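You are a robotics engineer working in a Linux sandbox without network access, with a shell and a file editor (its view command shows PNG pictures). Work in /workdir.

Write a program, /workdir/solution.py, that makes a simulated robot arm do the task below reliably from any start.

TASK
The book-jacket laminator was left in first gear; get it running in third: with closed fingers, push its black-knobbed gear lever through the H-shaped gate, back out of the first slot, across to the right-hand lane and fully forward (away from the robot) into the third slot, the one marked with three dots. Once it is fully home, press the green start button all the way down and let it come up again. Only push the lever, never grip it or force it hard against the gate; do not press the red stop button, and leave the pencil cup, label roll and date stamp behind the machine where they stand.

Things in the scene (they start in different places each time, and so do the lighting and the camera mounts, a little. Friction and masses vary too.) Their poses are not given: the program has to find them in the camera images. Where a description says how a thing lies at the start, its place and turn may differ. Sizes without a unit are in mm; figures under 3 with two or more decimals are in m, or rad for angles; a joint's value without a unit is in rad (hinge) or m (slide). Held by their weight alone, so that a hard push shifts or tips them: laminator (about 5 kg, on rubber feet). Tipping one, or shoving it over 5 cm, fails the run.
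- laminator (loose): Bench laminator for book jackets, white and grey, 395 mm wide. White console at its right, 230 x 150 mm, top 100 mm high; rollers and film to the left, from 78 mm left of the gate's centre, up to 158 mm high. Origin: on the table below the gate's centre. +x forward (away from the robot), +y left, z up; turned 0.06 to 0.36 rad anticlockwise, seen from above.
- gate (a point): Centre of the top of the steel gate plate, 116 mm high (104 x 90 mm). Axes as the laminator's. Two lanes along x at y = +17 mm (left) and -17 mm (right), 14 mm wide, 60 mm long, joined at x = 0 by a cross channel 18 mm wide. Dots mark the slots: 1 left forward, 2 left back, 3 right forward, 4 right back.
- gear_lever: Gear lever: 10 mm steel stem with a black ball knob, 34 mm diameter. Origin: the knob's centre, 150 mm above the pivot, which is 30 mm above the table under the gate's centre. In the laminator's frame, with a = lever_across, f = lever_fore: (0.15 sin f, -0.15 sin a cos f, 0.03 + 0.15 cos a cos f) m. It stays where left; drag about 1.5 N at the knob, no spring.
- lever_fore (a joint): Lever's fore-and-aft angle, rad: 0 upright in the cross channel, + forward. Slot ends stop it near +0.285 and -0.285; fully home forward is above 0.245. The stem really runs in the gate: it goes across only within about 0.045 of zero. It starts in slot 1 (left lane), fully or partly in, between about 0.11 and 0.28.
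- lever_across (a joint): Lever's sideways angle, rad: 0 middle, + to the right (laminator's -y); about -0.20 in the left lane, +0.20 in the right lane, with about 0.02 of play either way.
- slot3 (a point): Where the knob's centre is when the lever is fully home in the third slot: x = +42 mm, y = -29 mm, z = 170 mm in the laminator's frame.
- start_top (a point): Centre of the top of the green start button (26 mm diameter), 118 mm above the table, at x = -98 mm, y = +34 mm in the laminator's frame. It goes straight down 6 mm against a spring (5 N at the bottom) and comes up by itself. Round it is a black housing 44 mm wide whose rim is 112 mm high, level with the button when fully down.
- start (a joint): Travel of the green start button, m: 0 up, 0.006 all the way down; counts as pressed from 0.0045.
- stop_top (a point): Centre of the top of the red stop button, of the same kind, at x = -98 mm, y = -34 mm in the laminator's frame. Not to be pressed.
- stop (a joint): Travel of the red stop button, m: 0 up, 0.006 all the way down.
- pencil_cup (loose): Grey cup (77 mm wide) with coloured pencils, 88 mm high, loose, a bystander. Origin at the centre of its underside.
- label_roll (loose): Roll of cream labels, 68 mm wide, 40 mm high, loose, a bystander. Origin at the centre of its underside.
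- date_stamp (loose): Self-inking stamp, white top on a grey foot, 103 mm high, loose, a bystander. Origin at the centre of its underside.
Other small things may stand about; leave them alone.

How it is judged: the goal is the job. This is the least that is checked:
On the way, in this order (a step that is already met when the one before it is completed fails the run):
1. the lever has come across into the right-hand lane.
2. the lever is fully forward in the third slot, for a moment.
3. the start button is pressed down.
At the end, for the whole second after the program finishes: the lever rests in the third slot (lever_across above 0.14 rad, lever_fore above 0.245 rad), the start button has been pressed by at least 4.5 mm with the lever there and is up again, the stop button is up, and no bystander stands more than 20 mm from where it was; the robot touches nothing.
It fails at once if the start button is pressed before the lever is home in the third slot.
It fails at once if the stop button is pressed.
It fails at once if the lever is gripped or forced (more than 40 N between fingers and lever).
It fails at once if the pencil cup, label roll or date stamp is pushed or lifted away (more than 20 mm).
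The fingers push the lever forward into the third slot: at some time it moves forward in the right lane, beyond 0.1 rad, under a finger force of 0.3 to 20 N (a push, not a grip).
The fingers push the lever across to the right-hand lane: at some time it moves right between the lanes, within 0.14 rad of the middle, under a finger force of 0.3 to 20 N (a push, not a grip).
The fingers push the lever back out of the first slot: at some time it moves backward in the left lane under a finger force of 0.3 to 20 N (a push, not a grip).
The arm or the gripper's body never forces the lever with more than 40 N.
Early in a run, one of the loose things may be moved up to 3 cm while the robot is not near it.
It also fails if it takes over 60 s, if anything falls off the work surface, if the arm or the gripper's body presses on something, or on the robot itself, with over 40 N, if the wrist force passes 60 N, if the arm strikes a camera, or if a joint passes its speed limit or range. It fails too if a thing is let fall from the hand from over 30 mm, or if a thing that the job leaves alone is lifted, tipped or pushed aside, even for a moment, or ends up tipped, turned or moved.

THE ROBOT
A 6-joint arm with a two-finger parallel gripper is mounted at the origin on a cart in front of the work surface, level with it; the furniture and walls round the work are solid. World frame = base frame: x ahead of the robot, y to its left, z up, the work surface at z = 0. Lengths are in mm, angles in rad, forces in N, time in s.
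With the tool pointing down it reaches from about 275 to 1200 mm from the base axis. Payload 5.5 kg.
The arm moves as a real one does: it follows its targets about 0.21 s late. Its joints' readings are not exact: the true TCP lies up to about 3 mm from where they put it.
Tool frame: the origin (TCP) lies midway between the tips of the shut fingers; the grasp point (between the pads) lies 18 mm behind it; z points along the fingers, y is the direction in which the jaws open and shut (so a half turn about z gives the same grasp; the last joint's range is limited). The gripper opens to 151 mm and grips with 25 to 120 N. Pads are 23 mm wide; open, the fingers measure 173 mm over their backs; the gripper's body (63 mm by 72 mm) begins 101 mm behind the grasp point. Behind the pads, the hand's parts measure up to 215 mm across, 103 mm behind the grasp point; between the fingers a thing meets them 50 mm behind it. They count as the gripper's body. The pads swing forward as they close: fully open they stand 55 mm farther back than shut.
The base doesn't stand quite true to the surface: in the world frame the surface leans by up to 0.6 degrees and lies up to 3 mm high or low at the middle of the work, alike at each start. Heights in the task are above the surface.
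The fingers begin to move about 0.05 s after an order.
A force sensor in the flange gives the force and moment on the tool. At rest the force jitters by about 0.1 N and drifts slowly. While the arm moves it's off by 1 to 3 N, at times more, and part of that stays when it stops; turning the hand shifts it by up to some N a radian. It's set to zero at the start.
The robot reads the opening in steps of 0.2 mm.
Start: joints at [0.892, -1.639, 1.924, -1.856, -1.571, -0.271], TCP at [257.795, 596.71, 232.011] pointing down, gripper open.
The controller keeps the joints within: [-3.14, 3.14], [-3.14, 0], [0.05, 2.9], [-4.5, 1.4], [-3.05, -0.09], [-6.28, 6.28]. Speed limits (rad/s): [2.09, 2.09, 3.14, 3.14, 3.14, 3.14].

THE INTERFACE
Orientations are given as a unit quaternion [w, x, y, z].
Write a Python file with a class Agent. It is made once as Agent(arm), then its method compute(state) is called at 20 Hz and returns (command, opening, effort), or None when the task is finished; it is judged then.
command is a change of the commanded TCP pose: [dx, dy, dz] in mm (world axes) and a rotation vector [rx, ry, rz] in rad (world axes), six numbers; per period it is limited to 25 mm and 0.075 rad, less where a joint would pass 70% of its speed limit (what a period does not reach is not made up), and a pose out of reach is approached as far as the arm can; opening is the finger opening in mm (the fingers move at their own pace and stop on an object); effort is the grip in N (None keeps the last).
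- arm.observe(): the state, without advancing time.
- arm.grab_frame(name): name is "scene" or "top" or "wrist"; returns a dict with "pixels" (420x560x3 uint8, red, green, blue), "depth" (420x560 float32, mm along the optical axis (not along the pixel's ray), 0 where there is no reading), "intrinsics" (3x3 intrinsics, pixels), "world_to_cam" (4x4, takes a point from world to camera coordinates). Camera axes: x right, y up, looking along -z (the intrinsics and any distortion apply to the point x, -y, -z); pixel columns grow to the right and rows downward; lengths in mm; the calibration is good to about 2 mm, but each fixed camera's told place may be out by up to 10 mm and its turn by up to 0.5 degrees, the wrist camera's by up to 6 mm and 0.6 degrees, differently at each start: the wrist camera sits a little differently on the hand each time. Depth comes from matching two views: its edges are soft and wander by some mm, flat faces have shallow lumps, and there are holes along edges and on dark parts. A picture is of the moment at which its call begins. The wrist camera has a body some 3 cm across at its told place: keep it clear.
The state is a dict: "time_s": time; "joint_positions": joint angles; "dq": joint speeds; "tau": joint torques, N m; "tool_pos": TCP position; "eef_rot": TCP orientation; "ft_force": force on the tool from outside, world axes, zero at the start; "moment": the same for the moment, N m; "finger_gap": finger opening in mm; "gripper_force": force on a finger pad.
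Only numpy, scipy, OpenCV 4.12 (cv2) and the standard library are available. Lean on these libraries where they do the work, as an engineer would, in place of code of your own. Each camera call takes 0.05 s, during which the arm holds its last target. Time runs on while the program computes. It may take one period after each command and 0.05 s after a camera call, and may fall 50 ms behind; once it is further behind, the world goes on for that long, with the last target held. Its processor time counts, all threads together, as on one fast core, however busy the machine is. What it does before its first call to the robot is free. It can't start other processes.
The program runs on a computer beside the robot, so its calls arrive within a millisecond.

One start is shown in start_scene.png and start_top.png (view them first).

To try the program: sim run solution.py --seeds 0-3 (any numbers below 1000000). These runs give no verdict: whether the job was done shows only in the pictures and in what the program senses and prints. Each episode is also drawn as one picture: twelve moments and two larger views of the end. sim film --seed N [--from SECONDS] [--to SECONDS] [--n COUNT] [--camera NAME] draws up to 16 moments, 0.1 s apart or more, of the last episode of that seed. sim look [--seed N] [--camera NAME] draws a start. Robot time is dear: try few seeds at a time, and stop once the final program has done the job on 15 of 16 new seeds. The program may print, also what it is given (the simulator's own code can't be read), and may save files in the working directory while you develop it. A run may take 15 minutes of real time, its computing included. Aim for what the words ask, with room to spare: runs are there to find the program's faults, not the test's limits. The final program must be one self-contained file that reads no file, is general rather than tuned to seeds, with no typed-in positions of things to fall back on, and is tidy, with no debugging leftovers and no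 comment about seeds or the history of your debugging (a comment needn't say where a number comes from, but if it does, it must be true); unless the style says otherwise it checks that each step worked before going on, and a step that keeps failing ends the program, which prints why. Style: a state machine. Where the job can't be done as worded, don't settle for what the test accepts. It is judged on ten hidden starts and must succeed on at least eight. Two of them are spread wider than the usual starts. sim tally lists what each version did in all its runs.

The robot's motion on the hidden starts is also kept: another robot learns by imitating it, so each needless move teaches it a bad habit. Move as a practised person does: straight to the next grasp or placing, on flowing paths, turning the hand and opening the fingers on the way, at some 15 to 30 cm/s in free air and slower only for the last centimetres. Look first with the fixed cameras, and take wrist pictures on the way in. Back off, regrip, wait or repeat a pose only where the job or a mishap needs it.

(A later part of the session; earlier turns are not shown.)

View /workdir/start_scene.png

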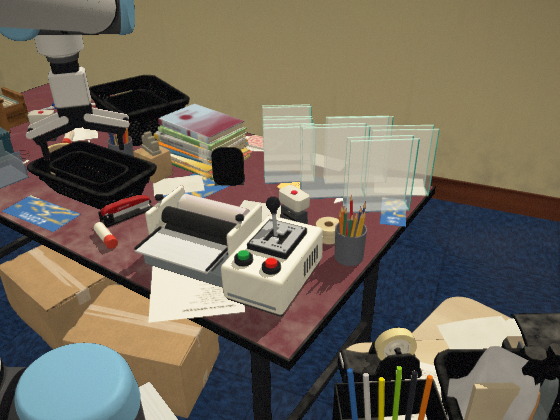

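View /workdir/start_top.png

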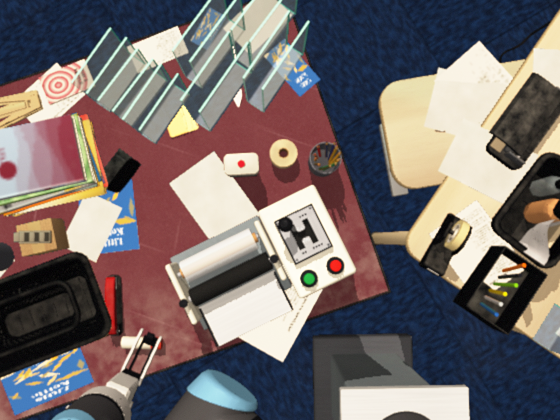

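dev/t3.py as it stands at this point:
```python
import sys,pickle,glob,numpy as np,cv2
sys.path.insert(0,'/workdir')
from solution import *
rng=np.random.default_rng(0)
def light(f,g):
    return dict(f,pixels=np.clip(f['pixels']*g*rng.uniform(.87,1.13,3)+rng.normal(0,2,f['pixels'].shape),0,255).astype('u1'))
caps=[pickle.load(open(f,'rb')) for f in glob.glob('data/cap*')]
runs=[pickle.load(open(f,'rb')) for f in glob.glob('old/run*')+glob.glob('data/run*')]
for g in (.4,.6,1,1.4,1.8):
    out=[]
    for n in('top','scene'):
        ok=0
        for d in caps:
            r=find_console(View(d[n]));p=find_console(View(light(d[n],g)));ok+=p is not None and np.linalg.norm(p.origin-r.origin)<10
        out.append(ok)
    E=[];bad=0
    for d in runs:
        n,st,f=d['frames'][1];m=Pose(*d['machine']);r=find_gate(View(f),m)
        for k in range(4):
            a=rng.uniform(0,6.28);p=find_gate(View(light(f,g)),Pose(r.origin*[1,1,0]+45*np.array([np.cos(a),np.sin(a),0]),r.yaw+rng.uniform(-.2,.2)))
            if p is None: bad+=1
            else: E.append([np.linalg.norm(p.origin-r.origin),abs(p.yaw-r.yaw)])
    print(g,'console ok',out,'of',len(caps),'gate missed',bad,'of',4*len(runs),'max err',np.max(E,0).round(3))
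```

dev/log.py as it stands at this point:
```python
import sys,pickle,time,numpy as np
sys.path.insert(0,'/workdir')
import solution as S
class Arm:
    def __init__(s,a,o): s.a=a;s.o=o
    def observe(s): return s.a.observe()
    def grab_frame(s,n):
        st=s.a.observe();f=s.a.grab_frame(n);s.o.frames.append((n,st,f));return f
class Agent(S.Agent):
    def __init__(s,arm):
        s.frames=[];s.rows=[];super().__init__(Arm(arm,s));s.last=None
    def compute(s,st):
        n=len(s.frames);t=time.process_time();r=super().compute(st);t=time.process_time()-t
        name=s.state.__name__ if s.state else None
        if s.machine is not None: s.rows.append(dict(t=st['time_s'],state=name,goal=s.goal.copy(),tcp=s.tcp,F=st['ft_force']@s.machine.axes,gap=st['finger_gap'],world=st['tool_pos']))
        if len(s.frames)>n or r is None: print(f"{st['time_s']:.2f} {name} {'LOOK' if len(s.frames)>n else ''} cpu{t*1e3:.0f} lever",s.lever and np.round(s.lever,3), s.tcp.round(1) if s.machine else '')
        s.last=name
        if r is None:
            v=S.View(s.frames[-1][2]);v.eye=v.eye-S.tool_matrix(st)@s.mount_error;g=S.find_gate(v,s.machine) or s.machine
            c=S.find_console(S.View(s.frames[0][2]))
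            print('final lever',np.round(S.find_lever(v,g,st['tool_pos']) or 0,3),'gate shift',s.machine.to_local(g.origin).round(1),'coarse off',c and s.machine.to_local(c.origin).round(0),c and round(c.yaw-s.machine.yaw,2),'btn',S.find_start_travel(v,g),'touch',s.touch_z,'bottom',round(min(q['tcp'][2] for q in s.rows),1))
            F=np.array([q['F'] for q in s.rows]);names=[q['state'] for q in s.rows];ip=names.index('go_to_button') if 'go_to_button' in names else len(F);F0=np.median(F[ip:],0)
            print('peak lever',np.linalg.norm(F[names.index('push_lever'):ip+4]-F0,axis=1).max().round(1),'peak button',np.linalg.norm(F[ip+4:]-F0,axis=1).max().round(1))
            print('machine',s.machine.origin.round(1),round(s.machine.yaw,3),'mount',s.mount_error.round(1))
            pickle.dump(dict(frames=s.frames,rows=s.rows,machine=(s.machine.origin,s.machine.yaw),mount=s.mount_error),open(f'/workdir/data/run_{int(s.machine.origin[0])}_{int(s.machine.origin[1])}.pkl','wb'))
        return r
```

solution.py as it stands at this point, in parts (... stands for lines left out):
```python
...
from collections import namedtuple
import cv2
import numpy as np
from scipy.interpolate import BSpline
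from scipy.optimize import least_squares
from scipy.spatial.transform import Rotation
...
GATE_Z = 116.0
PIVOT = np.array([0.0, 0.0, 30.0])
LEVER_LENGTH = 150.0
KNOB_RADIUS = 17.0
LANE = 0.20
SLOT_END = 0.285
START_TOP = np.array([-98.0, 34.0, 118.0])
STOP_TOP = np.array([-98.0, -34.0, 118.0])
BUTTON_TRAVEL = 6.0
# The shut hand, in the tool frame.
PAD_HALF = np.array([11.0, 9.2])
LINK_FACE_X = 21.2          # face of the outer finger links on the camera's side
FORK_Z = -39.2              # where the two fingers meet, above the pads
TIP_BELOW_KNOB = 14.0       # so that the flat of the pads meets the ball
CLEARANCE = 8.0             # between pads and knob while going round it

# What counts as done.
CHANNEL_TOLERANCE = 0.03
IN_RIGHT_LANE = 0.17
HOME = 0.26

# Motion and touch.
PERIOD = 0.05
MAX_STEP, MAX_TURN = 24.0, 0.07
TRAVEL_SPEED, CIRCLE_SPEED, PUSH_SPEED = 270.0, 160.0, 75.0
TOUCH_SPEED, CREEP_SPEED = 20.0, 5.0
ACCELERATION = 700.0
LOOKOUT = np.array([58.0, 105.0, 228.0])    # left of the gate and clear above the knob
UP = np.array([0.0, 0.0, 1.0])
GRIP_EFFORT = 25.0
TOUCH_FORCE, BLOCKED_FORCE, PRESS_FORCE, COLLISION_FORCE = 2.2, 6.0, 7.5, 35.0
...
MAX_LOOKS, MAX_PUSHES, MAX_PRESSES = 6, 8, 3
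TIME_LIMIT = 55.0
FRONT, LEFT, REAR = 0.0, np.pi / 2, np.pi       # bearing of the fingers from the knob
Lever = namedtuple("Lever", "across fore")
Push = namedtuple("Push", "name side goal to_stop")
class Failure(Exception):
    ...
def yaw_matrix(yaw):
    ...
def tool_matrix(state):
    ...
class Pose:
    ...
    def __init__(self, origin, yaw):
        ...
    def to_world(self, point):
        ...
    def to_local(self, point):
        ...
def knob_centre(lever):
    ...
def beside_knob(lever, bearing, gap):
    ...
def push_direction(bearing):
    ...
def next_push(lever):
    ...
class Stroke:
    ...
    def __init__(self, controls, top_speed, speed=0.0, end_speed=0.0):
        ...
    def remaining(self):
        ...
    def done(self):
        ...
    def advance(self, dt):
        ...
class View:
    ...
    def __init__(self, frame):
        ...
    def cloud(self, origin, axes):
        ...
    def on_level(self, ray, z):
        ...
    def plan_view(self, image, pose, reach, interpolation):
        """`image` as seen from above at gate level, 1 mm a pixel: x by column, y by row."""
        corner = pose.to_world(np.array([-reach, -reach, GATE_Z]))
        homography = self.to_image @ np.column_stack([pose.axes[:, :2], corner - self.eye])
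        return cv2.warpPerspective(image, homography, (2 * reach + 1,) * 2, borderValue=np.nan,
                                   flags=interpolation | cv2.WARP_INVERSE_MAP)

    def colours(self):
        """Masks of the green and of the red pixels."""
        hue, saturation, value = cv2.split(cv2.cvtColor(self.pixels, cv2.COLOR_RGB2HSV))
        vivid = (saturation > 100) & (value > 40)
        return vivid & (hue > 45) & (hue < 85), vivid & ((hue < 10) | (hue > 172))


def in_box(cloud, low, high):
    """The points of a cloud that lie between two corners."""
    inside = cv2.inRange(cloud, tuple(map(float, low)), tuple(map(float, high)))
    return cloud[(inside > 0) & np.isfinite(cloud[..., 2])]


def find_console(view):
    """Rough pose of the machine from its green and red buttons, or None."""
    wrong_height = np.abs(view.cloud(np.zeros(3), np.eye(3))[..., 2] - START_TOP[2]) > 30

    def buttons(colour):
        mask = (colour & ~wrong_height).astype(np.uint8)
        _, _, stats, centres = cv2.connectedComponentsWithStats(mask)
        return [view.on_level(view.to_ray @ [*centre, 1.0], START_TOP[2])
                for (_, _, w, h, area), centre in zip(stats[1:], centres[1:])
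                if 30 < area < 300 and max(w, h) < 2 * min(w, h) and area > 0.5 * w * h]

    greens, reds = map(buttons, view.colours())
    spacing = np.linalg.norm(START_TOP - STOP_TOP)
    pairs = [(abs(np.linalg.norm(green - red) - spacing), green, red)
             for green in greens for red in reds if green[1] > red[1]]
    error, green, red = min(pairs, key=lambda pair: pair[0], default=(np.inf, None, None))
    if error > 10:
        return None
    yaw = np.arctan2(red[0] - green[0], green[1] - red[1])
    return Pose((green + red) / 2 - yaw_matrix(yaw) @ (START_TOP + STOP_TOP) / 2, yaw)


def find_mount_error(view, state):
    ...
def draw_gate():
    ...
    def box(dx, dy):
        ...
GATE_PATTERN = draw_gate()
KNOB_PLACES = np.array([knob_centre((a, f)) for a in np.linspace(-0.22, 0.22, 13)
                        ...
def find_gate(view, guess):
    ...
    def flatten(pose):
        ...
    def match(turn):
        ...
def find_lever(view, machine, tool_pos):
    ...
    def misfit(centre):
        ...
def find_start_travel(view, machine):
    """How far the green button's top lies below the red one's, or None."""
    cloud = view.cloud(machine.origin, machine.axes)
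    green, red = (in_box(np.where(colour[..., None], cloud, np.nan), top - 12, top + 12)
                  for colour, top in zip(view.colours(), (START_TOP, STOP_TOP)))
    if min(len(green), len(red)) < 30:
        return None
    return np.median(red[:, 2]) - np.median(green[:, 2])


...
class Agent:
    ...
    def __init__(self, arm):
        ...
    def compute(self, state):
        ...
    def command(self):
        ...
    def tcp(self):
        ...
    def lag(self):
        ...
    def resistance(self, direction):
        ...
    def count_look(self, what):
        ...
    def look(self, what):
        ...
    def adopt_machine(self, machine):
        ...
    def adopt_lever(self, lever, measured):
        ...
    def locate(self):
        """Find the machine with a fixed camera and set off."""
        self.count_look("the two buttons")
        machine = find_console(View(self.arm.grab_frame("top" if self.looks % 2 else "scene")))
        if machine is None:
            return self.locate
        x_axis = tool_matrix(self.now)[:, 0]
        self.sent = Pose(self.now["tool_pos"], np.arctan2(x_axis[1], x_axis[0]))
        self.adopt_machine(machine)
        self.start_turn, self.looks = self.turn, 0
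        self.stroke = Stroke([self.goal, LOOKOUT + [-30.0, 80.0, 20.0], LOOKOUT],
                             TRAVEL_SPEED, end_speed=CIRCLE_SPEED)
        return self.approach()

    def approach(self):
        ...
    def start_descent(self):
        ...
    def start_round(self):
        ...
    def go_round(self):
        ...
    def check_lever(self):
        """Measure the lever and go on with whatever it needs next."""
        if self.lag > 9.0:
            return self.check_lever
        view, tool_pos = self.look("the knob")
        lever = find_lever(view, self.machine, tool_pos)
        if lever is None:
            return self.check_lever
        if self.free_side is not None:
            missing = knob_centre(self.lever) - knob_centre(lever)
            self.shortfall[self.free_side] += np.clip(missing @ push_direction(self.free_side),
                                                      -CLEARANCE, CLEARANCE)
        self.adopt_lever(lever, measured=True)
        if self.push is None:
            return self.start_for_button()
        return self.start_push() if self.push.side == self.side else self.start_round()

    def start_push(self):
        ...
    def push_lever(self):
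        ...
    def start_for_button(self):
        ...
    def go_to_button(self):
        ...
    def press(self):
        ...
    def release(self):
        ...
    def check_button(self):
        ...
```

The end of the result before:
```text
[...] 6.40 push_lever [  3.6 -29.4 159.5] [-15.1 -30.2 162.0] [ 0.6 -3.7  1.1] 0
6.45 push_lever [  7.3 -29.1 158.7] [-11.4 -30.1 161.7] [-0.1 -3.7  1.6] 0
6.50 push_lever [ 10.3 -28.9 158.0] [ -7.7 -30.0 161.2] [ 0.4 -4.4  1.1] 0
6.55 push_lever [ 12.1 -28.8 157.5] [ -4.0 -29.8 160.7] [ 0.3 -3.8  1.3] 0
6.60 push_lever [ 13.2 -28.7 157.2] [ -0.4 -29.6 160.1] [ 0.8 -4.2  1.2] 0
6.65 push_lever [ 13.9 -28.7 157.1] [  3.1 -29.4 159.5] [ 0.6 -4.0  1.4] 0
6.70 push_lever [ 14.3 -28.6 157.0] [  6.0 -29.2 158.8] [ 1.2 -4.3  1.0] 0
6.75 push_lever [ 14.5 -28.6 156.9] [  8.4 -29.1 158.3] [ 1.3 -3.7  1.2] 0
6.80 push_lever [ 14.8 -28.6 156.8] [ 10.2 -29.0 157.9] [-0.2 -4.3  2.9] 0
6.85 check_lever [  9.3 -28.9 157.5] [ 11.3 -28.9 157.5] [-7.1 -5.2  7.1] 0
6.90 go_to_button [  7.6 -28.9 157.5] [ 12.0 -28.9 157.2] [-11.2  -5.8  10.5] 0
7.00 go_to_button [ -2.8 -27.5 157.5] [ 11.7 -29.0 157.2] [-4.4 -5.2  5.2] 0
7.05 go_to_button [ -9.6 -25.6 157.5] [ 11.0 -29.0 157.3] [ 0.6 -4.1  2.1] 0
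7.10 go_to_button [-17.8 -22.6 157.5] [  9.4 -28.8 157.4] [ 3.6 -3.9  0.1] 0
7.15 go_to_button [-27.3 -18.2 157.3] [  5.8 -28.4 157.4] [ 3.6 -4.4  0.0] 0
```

```bash
cd /workdir; cat > dev/t4.py <<'E'
import sys,pickle,glob,numpy as np,cv2
sys.path.insert(0,'/workdir')
from solution import *
ims=[]
for fn in glob.glob('data/run*')+sorted(glob.glob('old/run*'))[:4]:
    d=pickle.load(open(fn,'rb'));m=Pose(*d['machine']);n,st,f=d['frames'][-1];v=View(f);v.eye=v.eye-tool_matrix(st)@d['mount']
    c=v.cloud(m.origin,m.axes);G,Rr=v.colours();sl=np.s_[170:240,215:355]
    z=cv2.applyColorMap(np.clip(np.nan_to_num(c[...,2]-95)*8,0,255).astype('u1'),cv2.COLORMAP_JET);z[f['depth']==0]=0
    ims.append(cv2.resize(np.hstack([f['pixels'][sl][...,::-1],z[sl],np.dstack([0*G,G*255,Rr*255]).astype('u1')[sl]]),None,fx=3,fy=3,interpolation=0))
    print(fn,G[sl].sum(),(G&(f['depth']>0))[sl].sum(),np.median(f['pixels'][sl][G[sl]],0))
cv2.imwrite('pics/a.png',np.vstack(ims))
E
python3 dev/t4.py
```

View /workdir/pics/a.png

```text
data/run_457_323.pkl 23 23 [ 74. 142.  82.]
data/run_586_308.pkl 325 315 [21. 87. 38.]
old/run_475_356.pkl 437 434 [53. 95. 52.]
old/run_487_307.pkl 424 418 [22. 86. 37.]
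old/run_524_263.pkl 517 512 [ 29. 108.  48.]
old/run_530_262.pkl 388 369 [ 30. 109.  48.]
```

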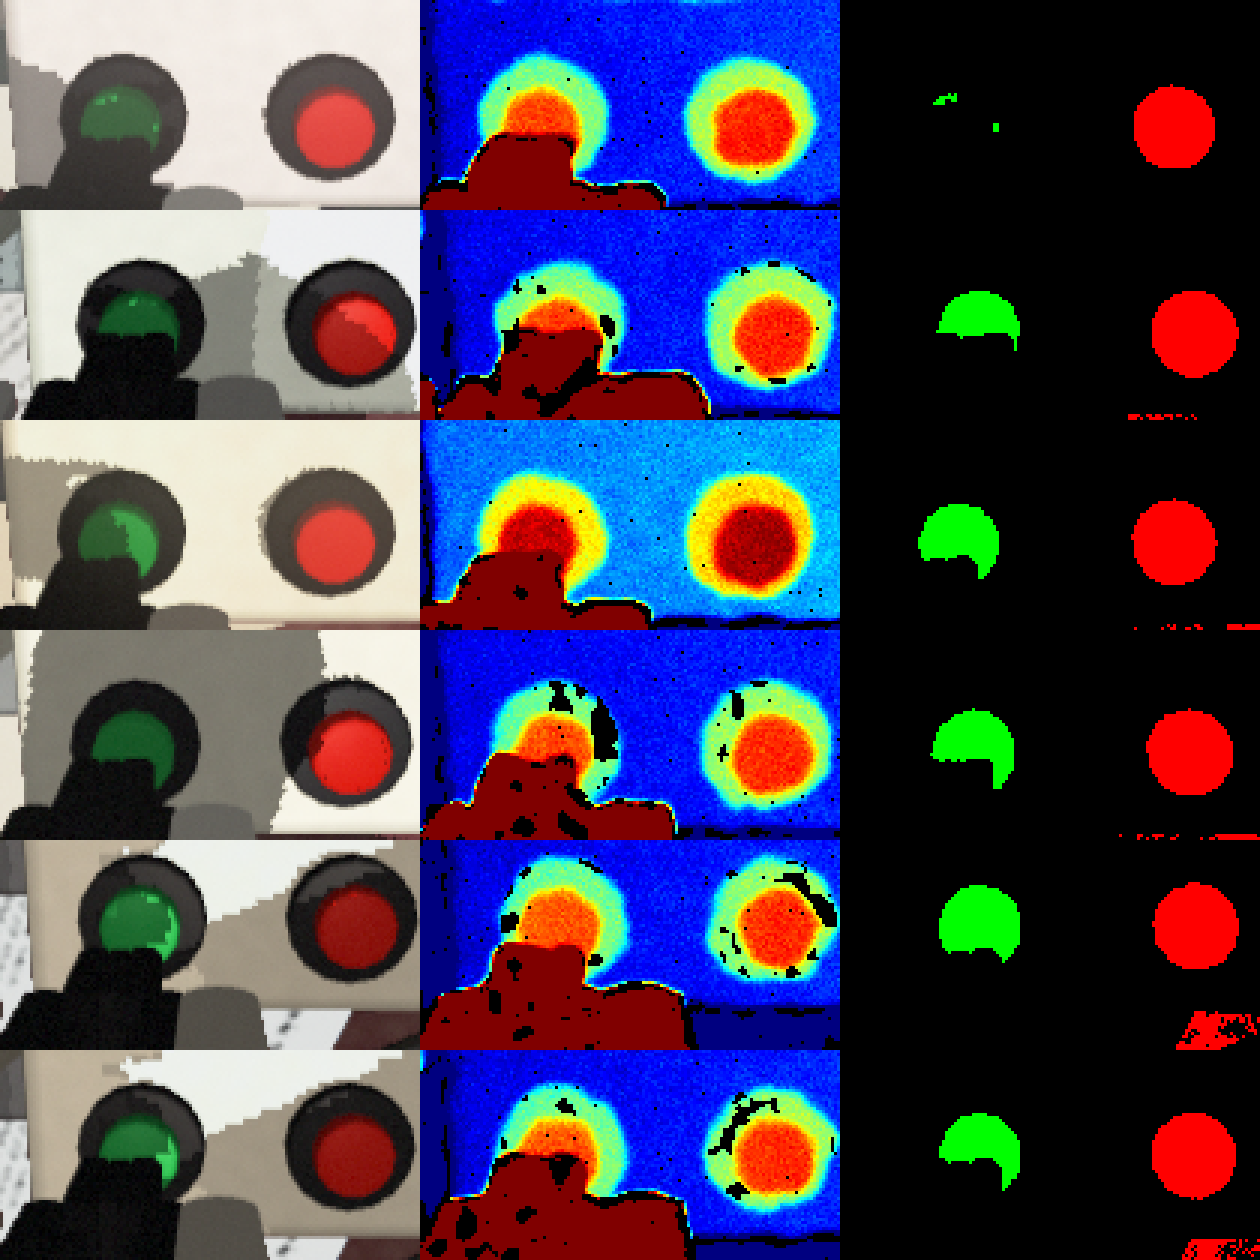

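```bash
cd /workdir; python3 - <<'E'
p='solution.py';s=open(p).read()
def rep(a,b):
    global s
    assert s.count(a)==1,a
    s=s.replace(a,b)
rep('''
    def colours(self):
        """Masks of the green and of the red pixels."""
        hue, saturation, value = cv2.split(cv2.cvtColor(self.pixels, cv2.COLOR_RGB2HSV))
        vivid = (saturation > 100) & (value > 40)
        return vivid & (hue > 45) & (hue < 85), vivid & ((hue < 10) | (hue > 172))
''','')
rep('''def find_console(view):
    """Rough pose of the machine from its green and red buttons, or None."""
    wrong_height = np.abs(view.cloud(np.zeros(3), np.eye(3))[..., 2] - START_TOP[2]) > 30

    def buttons(colour):
        mask = (colour & ~wrong_height).astype(np.uint8)
''','''def find_console(view, min_saturation):
    """Rough pose of the machine from its green and red buttons, or None."""
    hue, saturation, value = cv2.split(cv2.cvtColor(view.pixels, cv2.COLOR_RGB2HSV))
    wrong_height = np.abs(view.cloud(np.zeros(3), np.eye(3))[..., 2] - START_TOP[2]) > 30
    vivid = (saturation > min_saturation) & (value > 40) & ~wrong_height

    def buttons(colour):
        mask = (colour & vivid).astype(np.uint8)
''')
rep('''    greens, reds = map(buttons, view.colours())
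''','''    greens, reds = buttons((hue > 45) & (hue < 85)), buttons((hue < 10) | (hue > 172))
''')
rep('''        machine = find_console(View(self.arm.grab_frame("top" if self.looks % 2 else "scene")))
''','''        view = View(self.arm.grab_frame("top" if self.looks % 2 else "scene"))
        machine = find_console(view, VIVID) or find_console(view, WASHED_OUT)
''')
rep('''# What counts as done.''','''# Least saturation of the buttons' colours: in clear light, and in shadow or glare.
VIVID, WASHED_OUT = 100, 55

# What counts as done.''')
rep('''    """How far the green button's top lies below the red one's, or None."""
    cloud = view.cloud(machine.origin, machine.axes)
    green, red = (in_box(np.where(colour[..., None], cloud, np.nan), top - 12, top + 12)
                  for colour, top in zip(view.colours(), (START_TOP, STOP_TOP)))
''','''    """How far the far half of the green button's top lies below the red one's, or None."""
    cloud = view.cloud(machine.origin, machine.axes)
    green, red = (in_box(cloud, top - [0, 7, 12], top + [10, 7, 8])
                  for top in (START_TOP, STOP_TOP))
''')
rep('''        lever = find_lever(view, self.machine, tool_pos)
''','''        if self.side == LEFT:       # the gate is in plain view from here
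            self.adopt_machine(find_gate(view, self.machine) or self.machine)
        lever = find_lever(view, self.machine, tool_pos)
''')
rep('HOME = 0.26','HOME = 0.255')
open(p,'w').write(s)
E
sed -i 's/S.find_console(S.View(s.frames\[0\]\[2\]))/S.find_console(S.View(s.frames[0][2]),100)/' dev/log.py
cat > dev/t3.py <<'E'
import sys,pickle,glob,numpy as np,cv2
sys.path.insert(0,'/workdir')
from solution import *
rng=np.random.default_rng(0)
def light(f,g,h):
    return dict(f,pixels=np.clip(f['pixels']*g*rng.uniform(.9,1.1,3)+h*np.array([1,.95,.9])+rng.normal(0,2,f['pixels'].shape),0,255).astype('u1'))
caps=[pickle.load(open(f,'rb')) for f in glob.glob('data/cap*')]
runs=[pickle.load(open(f,'rb')) for f in glob.glob('old/run*')+glob.glob('data/run*')]
fc=lambda f:find_console(View(f),VIVID) or find_console(View(f),WASHED_OUT)
for g,h in ((.4,0),(1,0),(1.6,0),(.8,50),(.5,50),(.5,80)):
    out=[]
    for F in([d['top'] for d in caps]+[d['frames'][0][2] for d in runs],[d['scene'] for d in caps]):
        ok=wrong=0
        for f in F:
            r=fc(f);p=fc(light(f,g,h))
            if p: k=np.linalg.norm(p.origin-r.origin)<12;ok+=int(k);wrong+=int(not k)
        out.append((ok,wrong,len(F)))
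    E=[];bad=0
    for d in runs:
      for i in (1,2):
        n,st,f=d['frames'][i];m=Pose(*d['machine']);r=find_gate(View(f),m)
        a=rng.uniform(0,6.28);p=r and find_gate(View(light(f,g,h)),Pose(r.origin*[1,1,0]+(45 if i==1 else 3)*np.array([np.cos(a),np.sin(a),0]),r.yaw+rng.uniform(-.15,.15)))
        if p is None: bad+=1
        else: E.append([np.linalg.norm(p.origin-r.origin),abs(p.yaw-r.yaw)])
    print(g,h,'console',out,'gate missed',bad,'of',2*len(runs),'max err',np.max(E,0).round(3))
for d in runs:
    m=Pose(*d['machine']);r=[]
    for i in (2,-1):
        n,st,f=d['frames'][i];v=View(f);v.eye=v.eye-tool_matrix(st)@d['mount'];g=find_gate(v,m);r.append(m.to_local(g.origin).round(1))
    print(r,find_start_travel(v,m if m.origin[2] else g))
E
python3 dev/t3.py
```

```text
0.4 0 console [(16, 0, 16), (6, 0, 6)] gate missed 0 of 20 max err [0.084 0.001]
1 0 console [(16, 0, 16), (6, 0, 6)] gate missed 0 of 20 max err [0.072 0.002]
1.6 0 console [(16, 0, 16), (6, 0, 6)] gate missed 0 of 20 max err [0.336 0.003]
0.8 50 console [(16, 0, 16), (6, 0, 6)] gate missed 0 of 20 max err [0.155 0.002]
0.5 50 console [(16, 0, 16), (6, 0, 6)] gate missed 0 of 20 max err [0.172 0.001]
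0.5 80 console [(16, 0, 16), (6, 0, 6)] gate missed 0 of 20 max err [0.295 0.003]
[array([-0.2, -0.7, -0.2]), array([-0.5, -0.9, -0.8])] 0.92336273
[array([-0. , -0.1, -0.1]), array([-0.5,  0.2, -0.9])] 1.2337952
[array([ 0.6, -0.4,  2.1]), array([ 0.1, -0.4,  1.8])] 0.60528564
[array([ 0.2, -0.6, -0.2]), array([ 0.2, -0.2, -1. ])] 1.296341
[array([-0.1, -0.4,  4.2]), array([-1.2, -0.4,  3.5])] 0.8476486
[array([ 0.3, -0.4, -0.6]), array([-0.5, -1.4, -1.1])] 1.3608246
[array([ 0.4, -0.8, -0.7]), array([-0.4, -1.7, -1.2])] 1.2750092
[array([-0.1,  0.9, -0.5]), array([-0.2,  0.2, -1.2])] 1.4801941
[array([0.1, 0.7, 0.2]), array([ 0.4,  1. , -0.3])] 0.9494171
[array([-1.2,  0.9,  0.1]), array([-1.4,  1.5, -0.4])] 1.0454254
```

```bash
cd /workdir; sim run solution.py --seeds 200-207 | grep -v "printed\|drawn"
```

```text
seed 200: ran (11.23 s, 0.08 s of it while the program computed)
  peaks (forces smoothed over 0.04 s; joint_speed as a share of its limit): {'wrist_N': 15.42, 'joint_speed': 0.25}
    Done: lever at across 0.204, fore 0.281; start button pressed to the bottom and up again.
seed 201: ran (11.2 s)
  peaks (forces smoothed over 0.04 s; joint_speed as a share of its limit): {'wrist_N': 21.29, 'joint_speed': 0.2}
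    Done: lever at across 0.204, fore 0.286; start button pressed to the bottom and up again.
seed 202: ran (10.82 s, 0.17 s of it while the program computed)
  peaks (forces smoothed over 0.04 s; joint_speed as a share of its limit): {'wrist_N': 19.27, 'joint_speed': 0.19}
    Done: lever at across 0.206, fore 0.275; start button pressed to the bottom and up again.
seed 203: ran (11.32 s, 0.17 s of it while the program computed)
  peaks (forces smoothed over 0.04 s; joint_speed as a share of its limit): {'wrist_N': 20.14, 'joint_speed': 0.19}
    Done: lever at across 0.203, fore 0.283; start button pressed to the bottom and up again.
seed 204: ran (10.9 s)
  peaks (forces smoothed over 0.04 s; joint_speed as a share of its limit): {'wrist_N': 16.64, 'joint_speed': 0.32}
    Done: lever at across 0.206, fore 0.283; start button pressed to the bottom and up again.
seed 205: ran (10.4 s)
  peaks (forces smoothed over 0.04 s; joint_speed as a share of its limit): {'wrist_N': 15.48, 'joint_speed': 0.2}
    Done: lever at across 0.208, fore 0.281; start button pressed to the bottom and up again.
seed 206: ran (11.02 s, 0.17 s of it while the program computed)
  peaks (forces smoothed over 0.04 s; joint_speed as a share of its limit): {'wrist_N': 15.18, 'joint_speed': 0.24}
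    Done: lever at across 0.208, fore 0.278; start button pressed to the bottom and up again.
seed 207: ran (10.35 s)
  peaks (forces smoothed over 0.04 s; joint_speed as a share of its limit): {'wrist_N': 15.13, 'joint_speed': 0.2}
    Done: lever at across 0.200, fore 0.284; start button pressed to the bottom and up again.
8 run
```

```bash
cd /workdir; sim run solution.py --seeds 208-215 | grep -v "printed\|drawn"; python3 - <<'E'
import cv2,glob,numpy as np
T=[]
for s in range(200,216):
    im=cv2.imread(glob.glob(f'/workdir/pics/film_*_{s}.png')[0])
    t=np.hstack([im[675:945,200:430],cv2.resize(im[700:1100,720:1080],(243,270))]);cv2.putText(t,str(s),(235,20),0,.6,(0,255,255),2);T.append(t)
cv2.imwrite('/workdir/pics/ends.png',np.vstack([np.hstack(T[i:i+4]) for i in range(0,16,4)]))
E
sim tally | tail -30; sed -n '/^class Agent/,$p' solution.py
```

View /workdir/pics/ends.png

```text
seed 208: ran (11.07 s, 0.07 s of it while the program computed)
  peaks (forces smoothed over 0.04 s; joint_speed as a share of its limit): {'wrist_N': 16.51, 'joint_speed': 0.21}
    Done: lever at across 0.205, fore 0.281; start button pressed to the bottom and up again.
seed 209: ran (11.1 s)
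  peaks (forces smoothed over 0.04 s; joint_speed as a share of its limit): {'wrist_N': 19.62, 'joint_speed': 0.19}
    Done: lever at across 0.204, fore 0.279; start button pressed to the bottom and up again.
seed 210: ran (10.57 s, 0.17 s of it while the program computed)
  peaks (forces smoothed over 0.04 s; joint_speed as a share of its limit): {'wrist_N': 17.44, 'joint_speed': 0.32}
    Done: lever at across 0.206, fore 0.276; start button pressed to the bottom and up again.
seed 211: ran (11.2 s)
  peaks (forces smoothed over 0.04 s; joint_speed as a share of its limit): {'wrist_N': 16.06, 'joint_speed': 0.22}
    Done: lever at across 0.206, fore 0.286; start button pressed to the bottom and up again.
seed 212: ran (11.0 s)
  peaks (forces smoothed over 0.04 s; joint_speed as a share of its limit): {'wrist_N': 15.76, 'joint_speed': 0.22}
    Done: lever at across 0.207, fore 0.287; start button pressed to the bottom and up again.
seed 213: ran (11.15 s)
  peaks (forces smoothed over 0.04 s; joint_speed as a share of its limit): {'wrist_N': 14.62, 'joint_speed': 0.2}
    Done: lever at across 0.204, fore 0.282; start button pressed to the bottom and up again.
seed 214: ran (11.3 s)
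  peaks (forces smoothed over 0.04 s; joint_speed as a share of its limit): {'wrist_N': 20.46, 'joint_speed': 0.24}
    Done: lever at across 0.207, fore 0.289; start button pressed to the bottom and up again.
seed 215: ran (10.9 s)
  peaks (forces smoothed over 0.04 s; joint_speed as a share of its limit): {'wrist_N': 17.35, 'joint_speed': 0.19}
    Done: lever at across 0.207, fore 0.279; start button pressed to the bottom and up again.
8 run
version 1, dev/cap.py: 6 runs, on seeds 0-5; peak wrist force 0 N, highest fall 0 mm, largest shift of a thing to be left alone 0 mm
version 2, dev/exp.py: 2 runs, on seeds 0-1; peak wrist force 1 N, highest fall 0 mm, largest shift of a thing to be left alone 0 mm
version 3, dev/log.py: 2 runs, on seeds 0-1; peak wrist force 30 N, highest fall 0 mm, largest shift of a thing to be left alone 0 mm
version 4, dev/log.py: 4 runs, on seeds 2-5; peak wrist force 16 N, highest fall 0 mm, largest shift of a thing to be left alone 0 mm
version 5, dev/prof.py: 1 runs, on seeds 2; peak wrist force 0 N, highest fall 0 mm, largest shift of a thing to be left alone 0 mm
version 6, dev/fault.py: 2 runs, on seeds 4-5; peak wrist force 27 N, highest fall 0 mm, largest shift of a thing to be left alone 0 mm
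version 7, solution.py: 8 runs, on seeds 100-107; peak wrist force 19 N, highest fall 0 mm, largest shift of a thing to be left alone 0 mm
version 8, dev/log.py: 2 runs, on seeds 104-105; peak wrist force 19 N, highest fall 0 mm, largest shift of a thing to be left alone 0 mm
version 9, solution.py as it stands: 16 runs, on seeds 200-215; peak wrist force 21 N, highest fall 0 mm, largest shift of a thing to be left alone 0 mm
class Agent:
    """Each state is a method that moves `goal` on and returns the state for the next period.

    locate -> approach -> go_round -> (check_lever) -> push_lever -> go_round ... until
    check_lever finds the lever home -> go_to_button -> press -> release -> check_button
    """

    def __init__(self, arm):
        cv2.setNumThreads(1)
        self.arm = arm
        self.state = self.locate
        self.now = None             # latest robot state
        self.dt = PERIOD
        self.machine = None         # pose of the machine
        self.mount_error = None
        self.sent = None            # commanded pose, world frame
        self.goal = None            # wanted TCP position, machine frame
        self.turn = 0.0             # wanted hand yaw, machine frame
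        self.start_turn = 0.0
        self.stroke = None
        self.lever = None
        self.measured = False       # whether the lever has been seen since it was last pushed
        self.push = None
        self.side = FRONT
        self.free_side = None       # side of the last push, if the gate did not stop it
        self.shortfall = dict.fromkeys((FRONT, LEFT, REAR), 0.0)    # added to a repeated push
        self.force_mean = np.zeros(3)
        self.force_zero = np.zeros(3)   # the mean force when the fingers were last free
        self.touch_z = None         # TCP height at which the button began to resist
        self.pressed = False
        self.looks = self.pushes = self.presses = 0

    def compute(self, state):
        if self.now is not None:
            self.dt = min(state["time_s"] - self.now["time_s"], 2 * PERIOD)
        self.now = state
        self.force_mean = 0.7 * self.force_mean + 0.3 * state["ft_force"]
        try:
            if state["time_s"] > TIME_LIMIT:
                raise Failure("out of time")
            if np.linalg.norm(state["ft_force"] - self.force_zero) > COLLISION_FORCE:
                raise Failure("the hand has run into something")
            self.state = self.state()
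        except Failure as why:
            print(f"Giving up: {why}.")
            return None
        return None if self.state is None else (self.command(), 0.0, GRIP_EFFORT)

    def command(self):
        if self.machine is None:
            return np.zeros(6)
        step = self.machine.to_world(self.goal) - self.sent.origin
        step *= MAX_STEP / max(np.linalg.norm(step), MAX_STEP)
        turn = np.clip(self.machine.yaw + self.turn - self.sent.yaw, -MAX_TURN, MAX_TURN)
        self.sent = Pose(self.sent.origin + step, self.sent.yaw + turn)
        return np.append(step, turn * UP)

    # ---- senses

    @property
    def tcp(self):
        return self.machine.to_local(self.now["tool_pos"])

    @property
    def lag(self):
        return np.linalg.norm(self.tcp - self.goal)

    def resistance(self, direction):
        """Force against a motion in the given direction (machine frame)."""
        return (self.force_zero - self.now["ft_force"]) @ self.machine.axes @ direction

    def count_look(self, what):
        self.looks += 1
        if self.looks > MAX_LOOKS:
            raise Failure(f"cannot find {what} in the pictures")

    def look(self, what):
        """Wrist view, corrected for the camera's mounting, and the TCP position at that moment."""
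        self.count_look(what)
        state = self.arm.observe()
        view = View(self.arm.grab_frame("wrist"))
        if self.mount_error is None:
            self.mount_error = find_mount_error(view, state)
        if self.mount_error is not None:
            view.eye = view.eye - tool_matrix(state) @ self.mount_error
        return view, state["tool_pos"]

    def adopt_machine(self, machine):
        """Work in a new pose of the machine without moving the hand."""
        self.machine = machine
        self.goal = machine.to_local(self.sent.origin)
        self.turn = self.sent.yaw - machine.yaw

    def adopt_lever(self, lever, measured):
        self.lever, self.measured, self.push = lever, measured, next_push(lever)
        self.looks = 0

    # ---- states

    def locate(self):
        """Find the machine with a fixed camera and set off."""
        self.count_look("the two buttons")
        view = View(self.arm.grab_frame("top" if self.looks % 2 else "scene"))
        machine = find_console(view, VIVID) or find_console(view, WASHED_OUT)
        if machine is None:
            return self.locate
        x_axis = tool_matrix(self.now)[:, 0]
        self.sent = Pose(self.now["tool_pos"], np.arctan2(x_axis[1], x_axis[0]))
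        self.adopt_machine(machine)
        self.start_turn, self.looks = self.turn, 0
        self.stroke = Stroke([self.goal, LOOKOUT + [-30.0, 80.0, 20.0], LOOKOUT],
                             TRAVEL_SPEED, end_speed=CIRCLE_SPEED)
        return self.approach()

    def approach(self):
        """Travel over the machine while the hand turns and shuts; measure it on the way in."""
        if self.stroke.done and self.now["finger_gap"] < 1.0:
            view, tool_pos = self.look("the fingers, the gate and the knob")
            machine = find_gate(view, self.machine) if self.mount_error is not None else None
            lever = find_lever(view, machine, tool_pos) if machine else None
            if lever is not None:
                self.adopt_machine(machine)
                self.adopt_lever(lever, measured=True)
                return self.start_descent()
        self.goal = self.stroke.advance(self.dt)
        share = self.stroke.travelled / self.stroke.arc[-1]
        self.turn = self.start_turn * (1 + np.cos(np.pi * share)) / 2
        return self.approach

    def start_descent(self):
        if self.push is None or self.push.side != FRONT:
            raise Failure("the lever is not in the first slot")
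        station = beside_knob(self.lever, FRONT, CLEARANCE)
        controls = [self.goal, station + [8.0, 25.0, 50.0], station + [10.0, 0.0, 0.0], station]
        self.stroke = Stroke(controls, CIRCLE_SPEED, self.stroke.speed, PUSH_SPEED / 2)
        return self.go_round()

    def start_round(self):
        bearings = np.linspace(self.side, self.push.side, 7)
        stations = [beside_knob(self.lever, bearing, CLEARANCE) for bearing in bearings]
        self.stroke = Stroke([self.goal, *stations], CIRCLE_SPEED)
        self.side = self.push.side
        return self.go_round()

    def go_round(self):
        """Move to the side of the knob from which the next push is made."""
        self.goal = self.stroke.advance(self.dt)
        self.turn *= 0.7
        if not self.stroke.done:
            return self.go_round
        self.force_zero = self.force_mean
        return self.start_push if self.measured else self.check_lever

    def check_lever(self):
        """Measure the lever and go on with whatever it needs next."""
        if self.lag > 9.0:
            return self.check_lever
        view, tool_pos = self.look("the knob")
        if self.side == LEFT:       # the gate is in plain view from here
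            self.adopt_machine(find_gate(view, self.machine) or self.machine)
        lever = find_lever(view, self.machine, tool_pos)
        if lever is None:
            return self.check_lever
        if self.free_side is not None:
            missing = knob_centre(self.lever) - knob_centre(lever)
            self.shortfall[self.free_side] += np.clip(missing @ push_direction(self.free_side),
                                                      -CLEARANCE, CLEARANCE)
        self.adopt_lever(lever, measured=True)
        if self.push is None:
            return self.start_for_button()
        return self.start_push() if self.push.side == self.side else self.start_round()

    def start_push(self):
        self.pushes += 1
        if self.pushes > MAX_PUSHES:
            raise Failure(f"the lever will not go {self.push.name}")
        course = np.linspace(self.lever, self.push.goal, 5)
        contacts = [beside_knob(lever, self.side, -self.shortfall[self.side]) for lever in course]
        self.stroke = Stroke([self.goal, *contacts], PUSH_SPEED, self.stroke.speed)
        return self.push_lever()

    def push_lever(self):
        """Push the knob along its course, creeping up to an end stop; stop if the gate resists."""
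        direction = push_direction(self.side)
        if self.push.to_stop:
            self.stroke.top_speed = np.clip(8.0 * (self.stroke.remaining - 1.5),
                                            CREEP_SPEED, PUSH_SPEED)
        self.goal = self.stroke.advance(self.dt)
        blocked = self.resistance(direction) > BLOCKED_FORCE
        if blocked:
            self.goal = self.tcp - 2.0 * direction
        elif not self.stroke.done or self.lag > 1.5:
            return self.push_lever
        self.free_side = None if blocked else self.side
        self.adopt_lever(self.push.goal, measured=False)
        return self.check_lever if self.push is None else self.start_round()

    def start_for_button(self):
        self.presses += 1
        if self.presses > MAX_PRESSES:
            raise Failure("the start button will not go down")
        above = START_TOP + 7.0 * UP
        away = self.goal + [0.4 * (above[0] - self.goal[0]), 0.0, 0.0]
        self.stroke = Stroke([self.goal, away, above + 35.0 * UP, above],
                             TRAVEL_SPEED, end_speed=TOUCH_SPEED)
        self.touch_z, self.pressed = None, False
        return self.go_to_button()

    def go_to_button(self):
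        """Draw back from the knob and swing over to just above the start button."""
        self.goal = self.stroke.advance(self.dt)
        self.turn *= 0.7
        return self.press if self.stroke.done else self.go_to_button

    def press(self):
        """Go down until the spring is felt, on through its travel, and creep until it bottoms."""
        if self.tcp[2] > START_TOP[2] + 7.0:
            self.force_zero = self.force_mean
        force = self.resistance(-UP)
        if self.touch_z is None and force > TOUCH_FORCE:
            self.touch_z = self.tcp[2]
        if force > PRESS_FORCE or self.goal[2] < START_TOP[2] - BUTTON_TRAVEL - 12.0:
            self.pressed = force > PRESS_FORCE and self.touch_z - self.tcp[2] > BUTTON_TRAVEL / 3
            self.goal = self.tcp
            self.stroke = Stroke([self.goal, self.goal + 50.0 * UP], CIRCLE_SPEED)
            return self.release
        bottom = (START_TOP[2] - 1.0 if self.touch_z is None else self.touch_z) - 4.5
        drop = np.clip(self.goal[2] - bottom, CREEP_SPEED * self.dt, TOUCH_SPEED * self.dt)
        self.goal = self.goal - drop * UP
        return self.press

    def release(self):
        """Lift the fingers clear of the button."""
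        self.goal = self.stroke.advance(self.dt)
        return self.check_button if self.stroke.done and self.lag < 6.0 else self.release

    def check_button(self):
        """Finish once the pressed button is seen to be up again; aim anew if it was missed."""
        view, _ = self.look("the buttons")
        if not self.pressed:
            self.adopt_machine(find_gate(view, self.machine) or self.machine)
            return self.start_for_button()
        travel = find_start_travel(view, self.machine)
        if travel is None:
            return self.check_button
        if travel > BUTTON_TRAVEL / 2:
            raise Failure("the start button has not come up again")
        print(f"Done: lever at across {self.lever.across:.3f}, fore {self.lever.fore:.3f}; "
              "start button pressed to the bottom and up again.")
        return None
```

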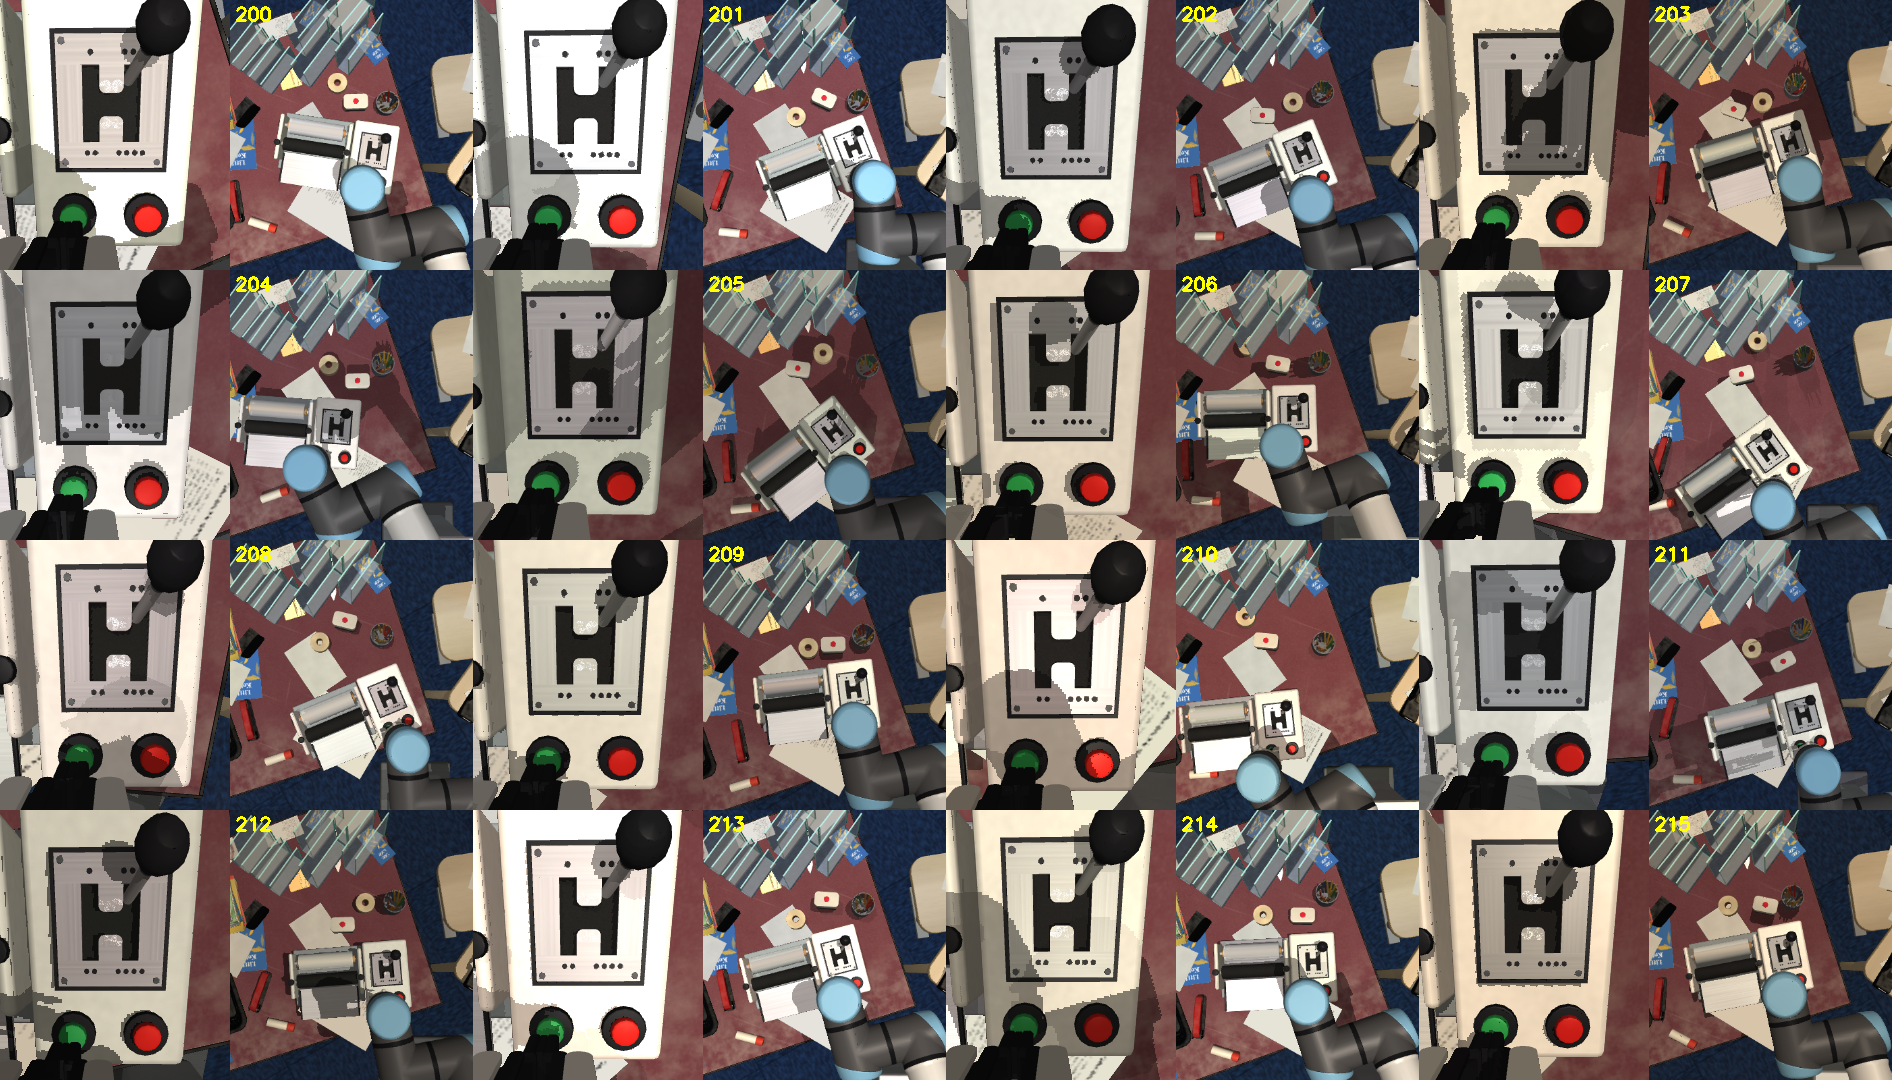

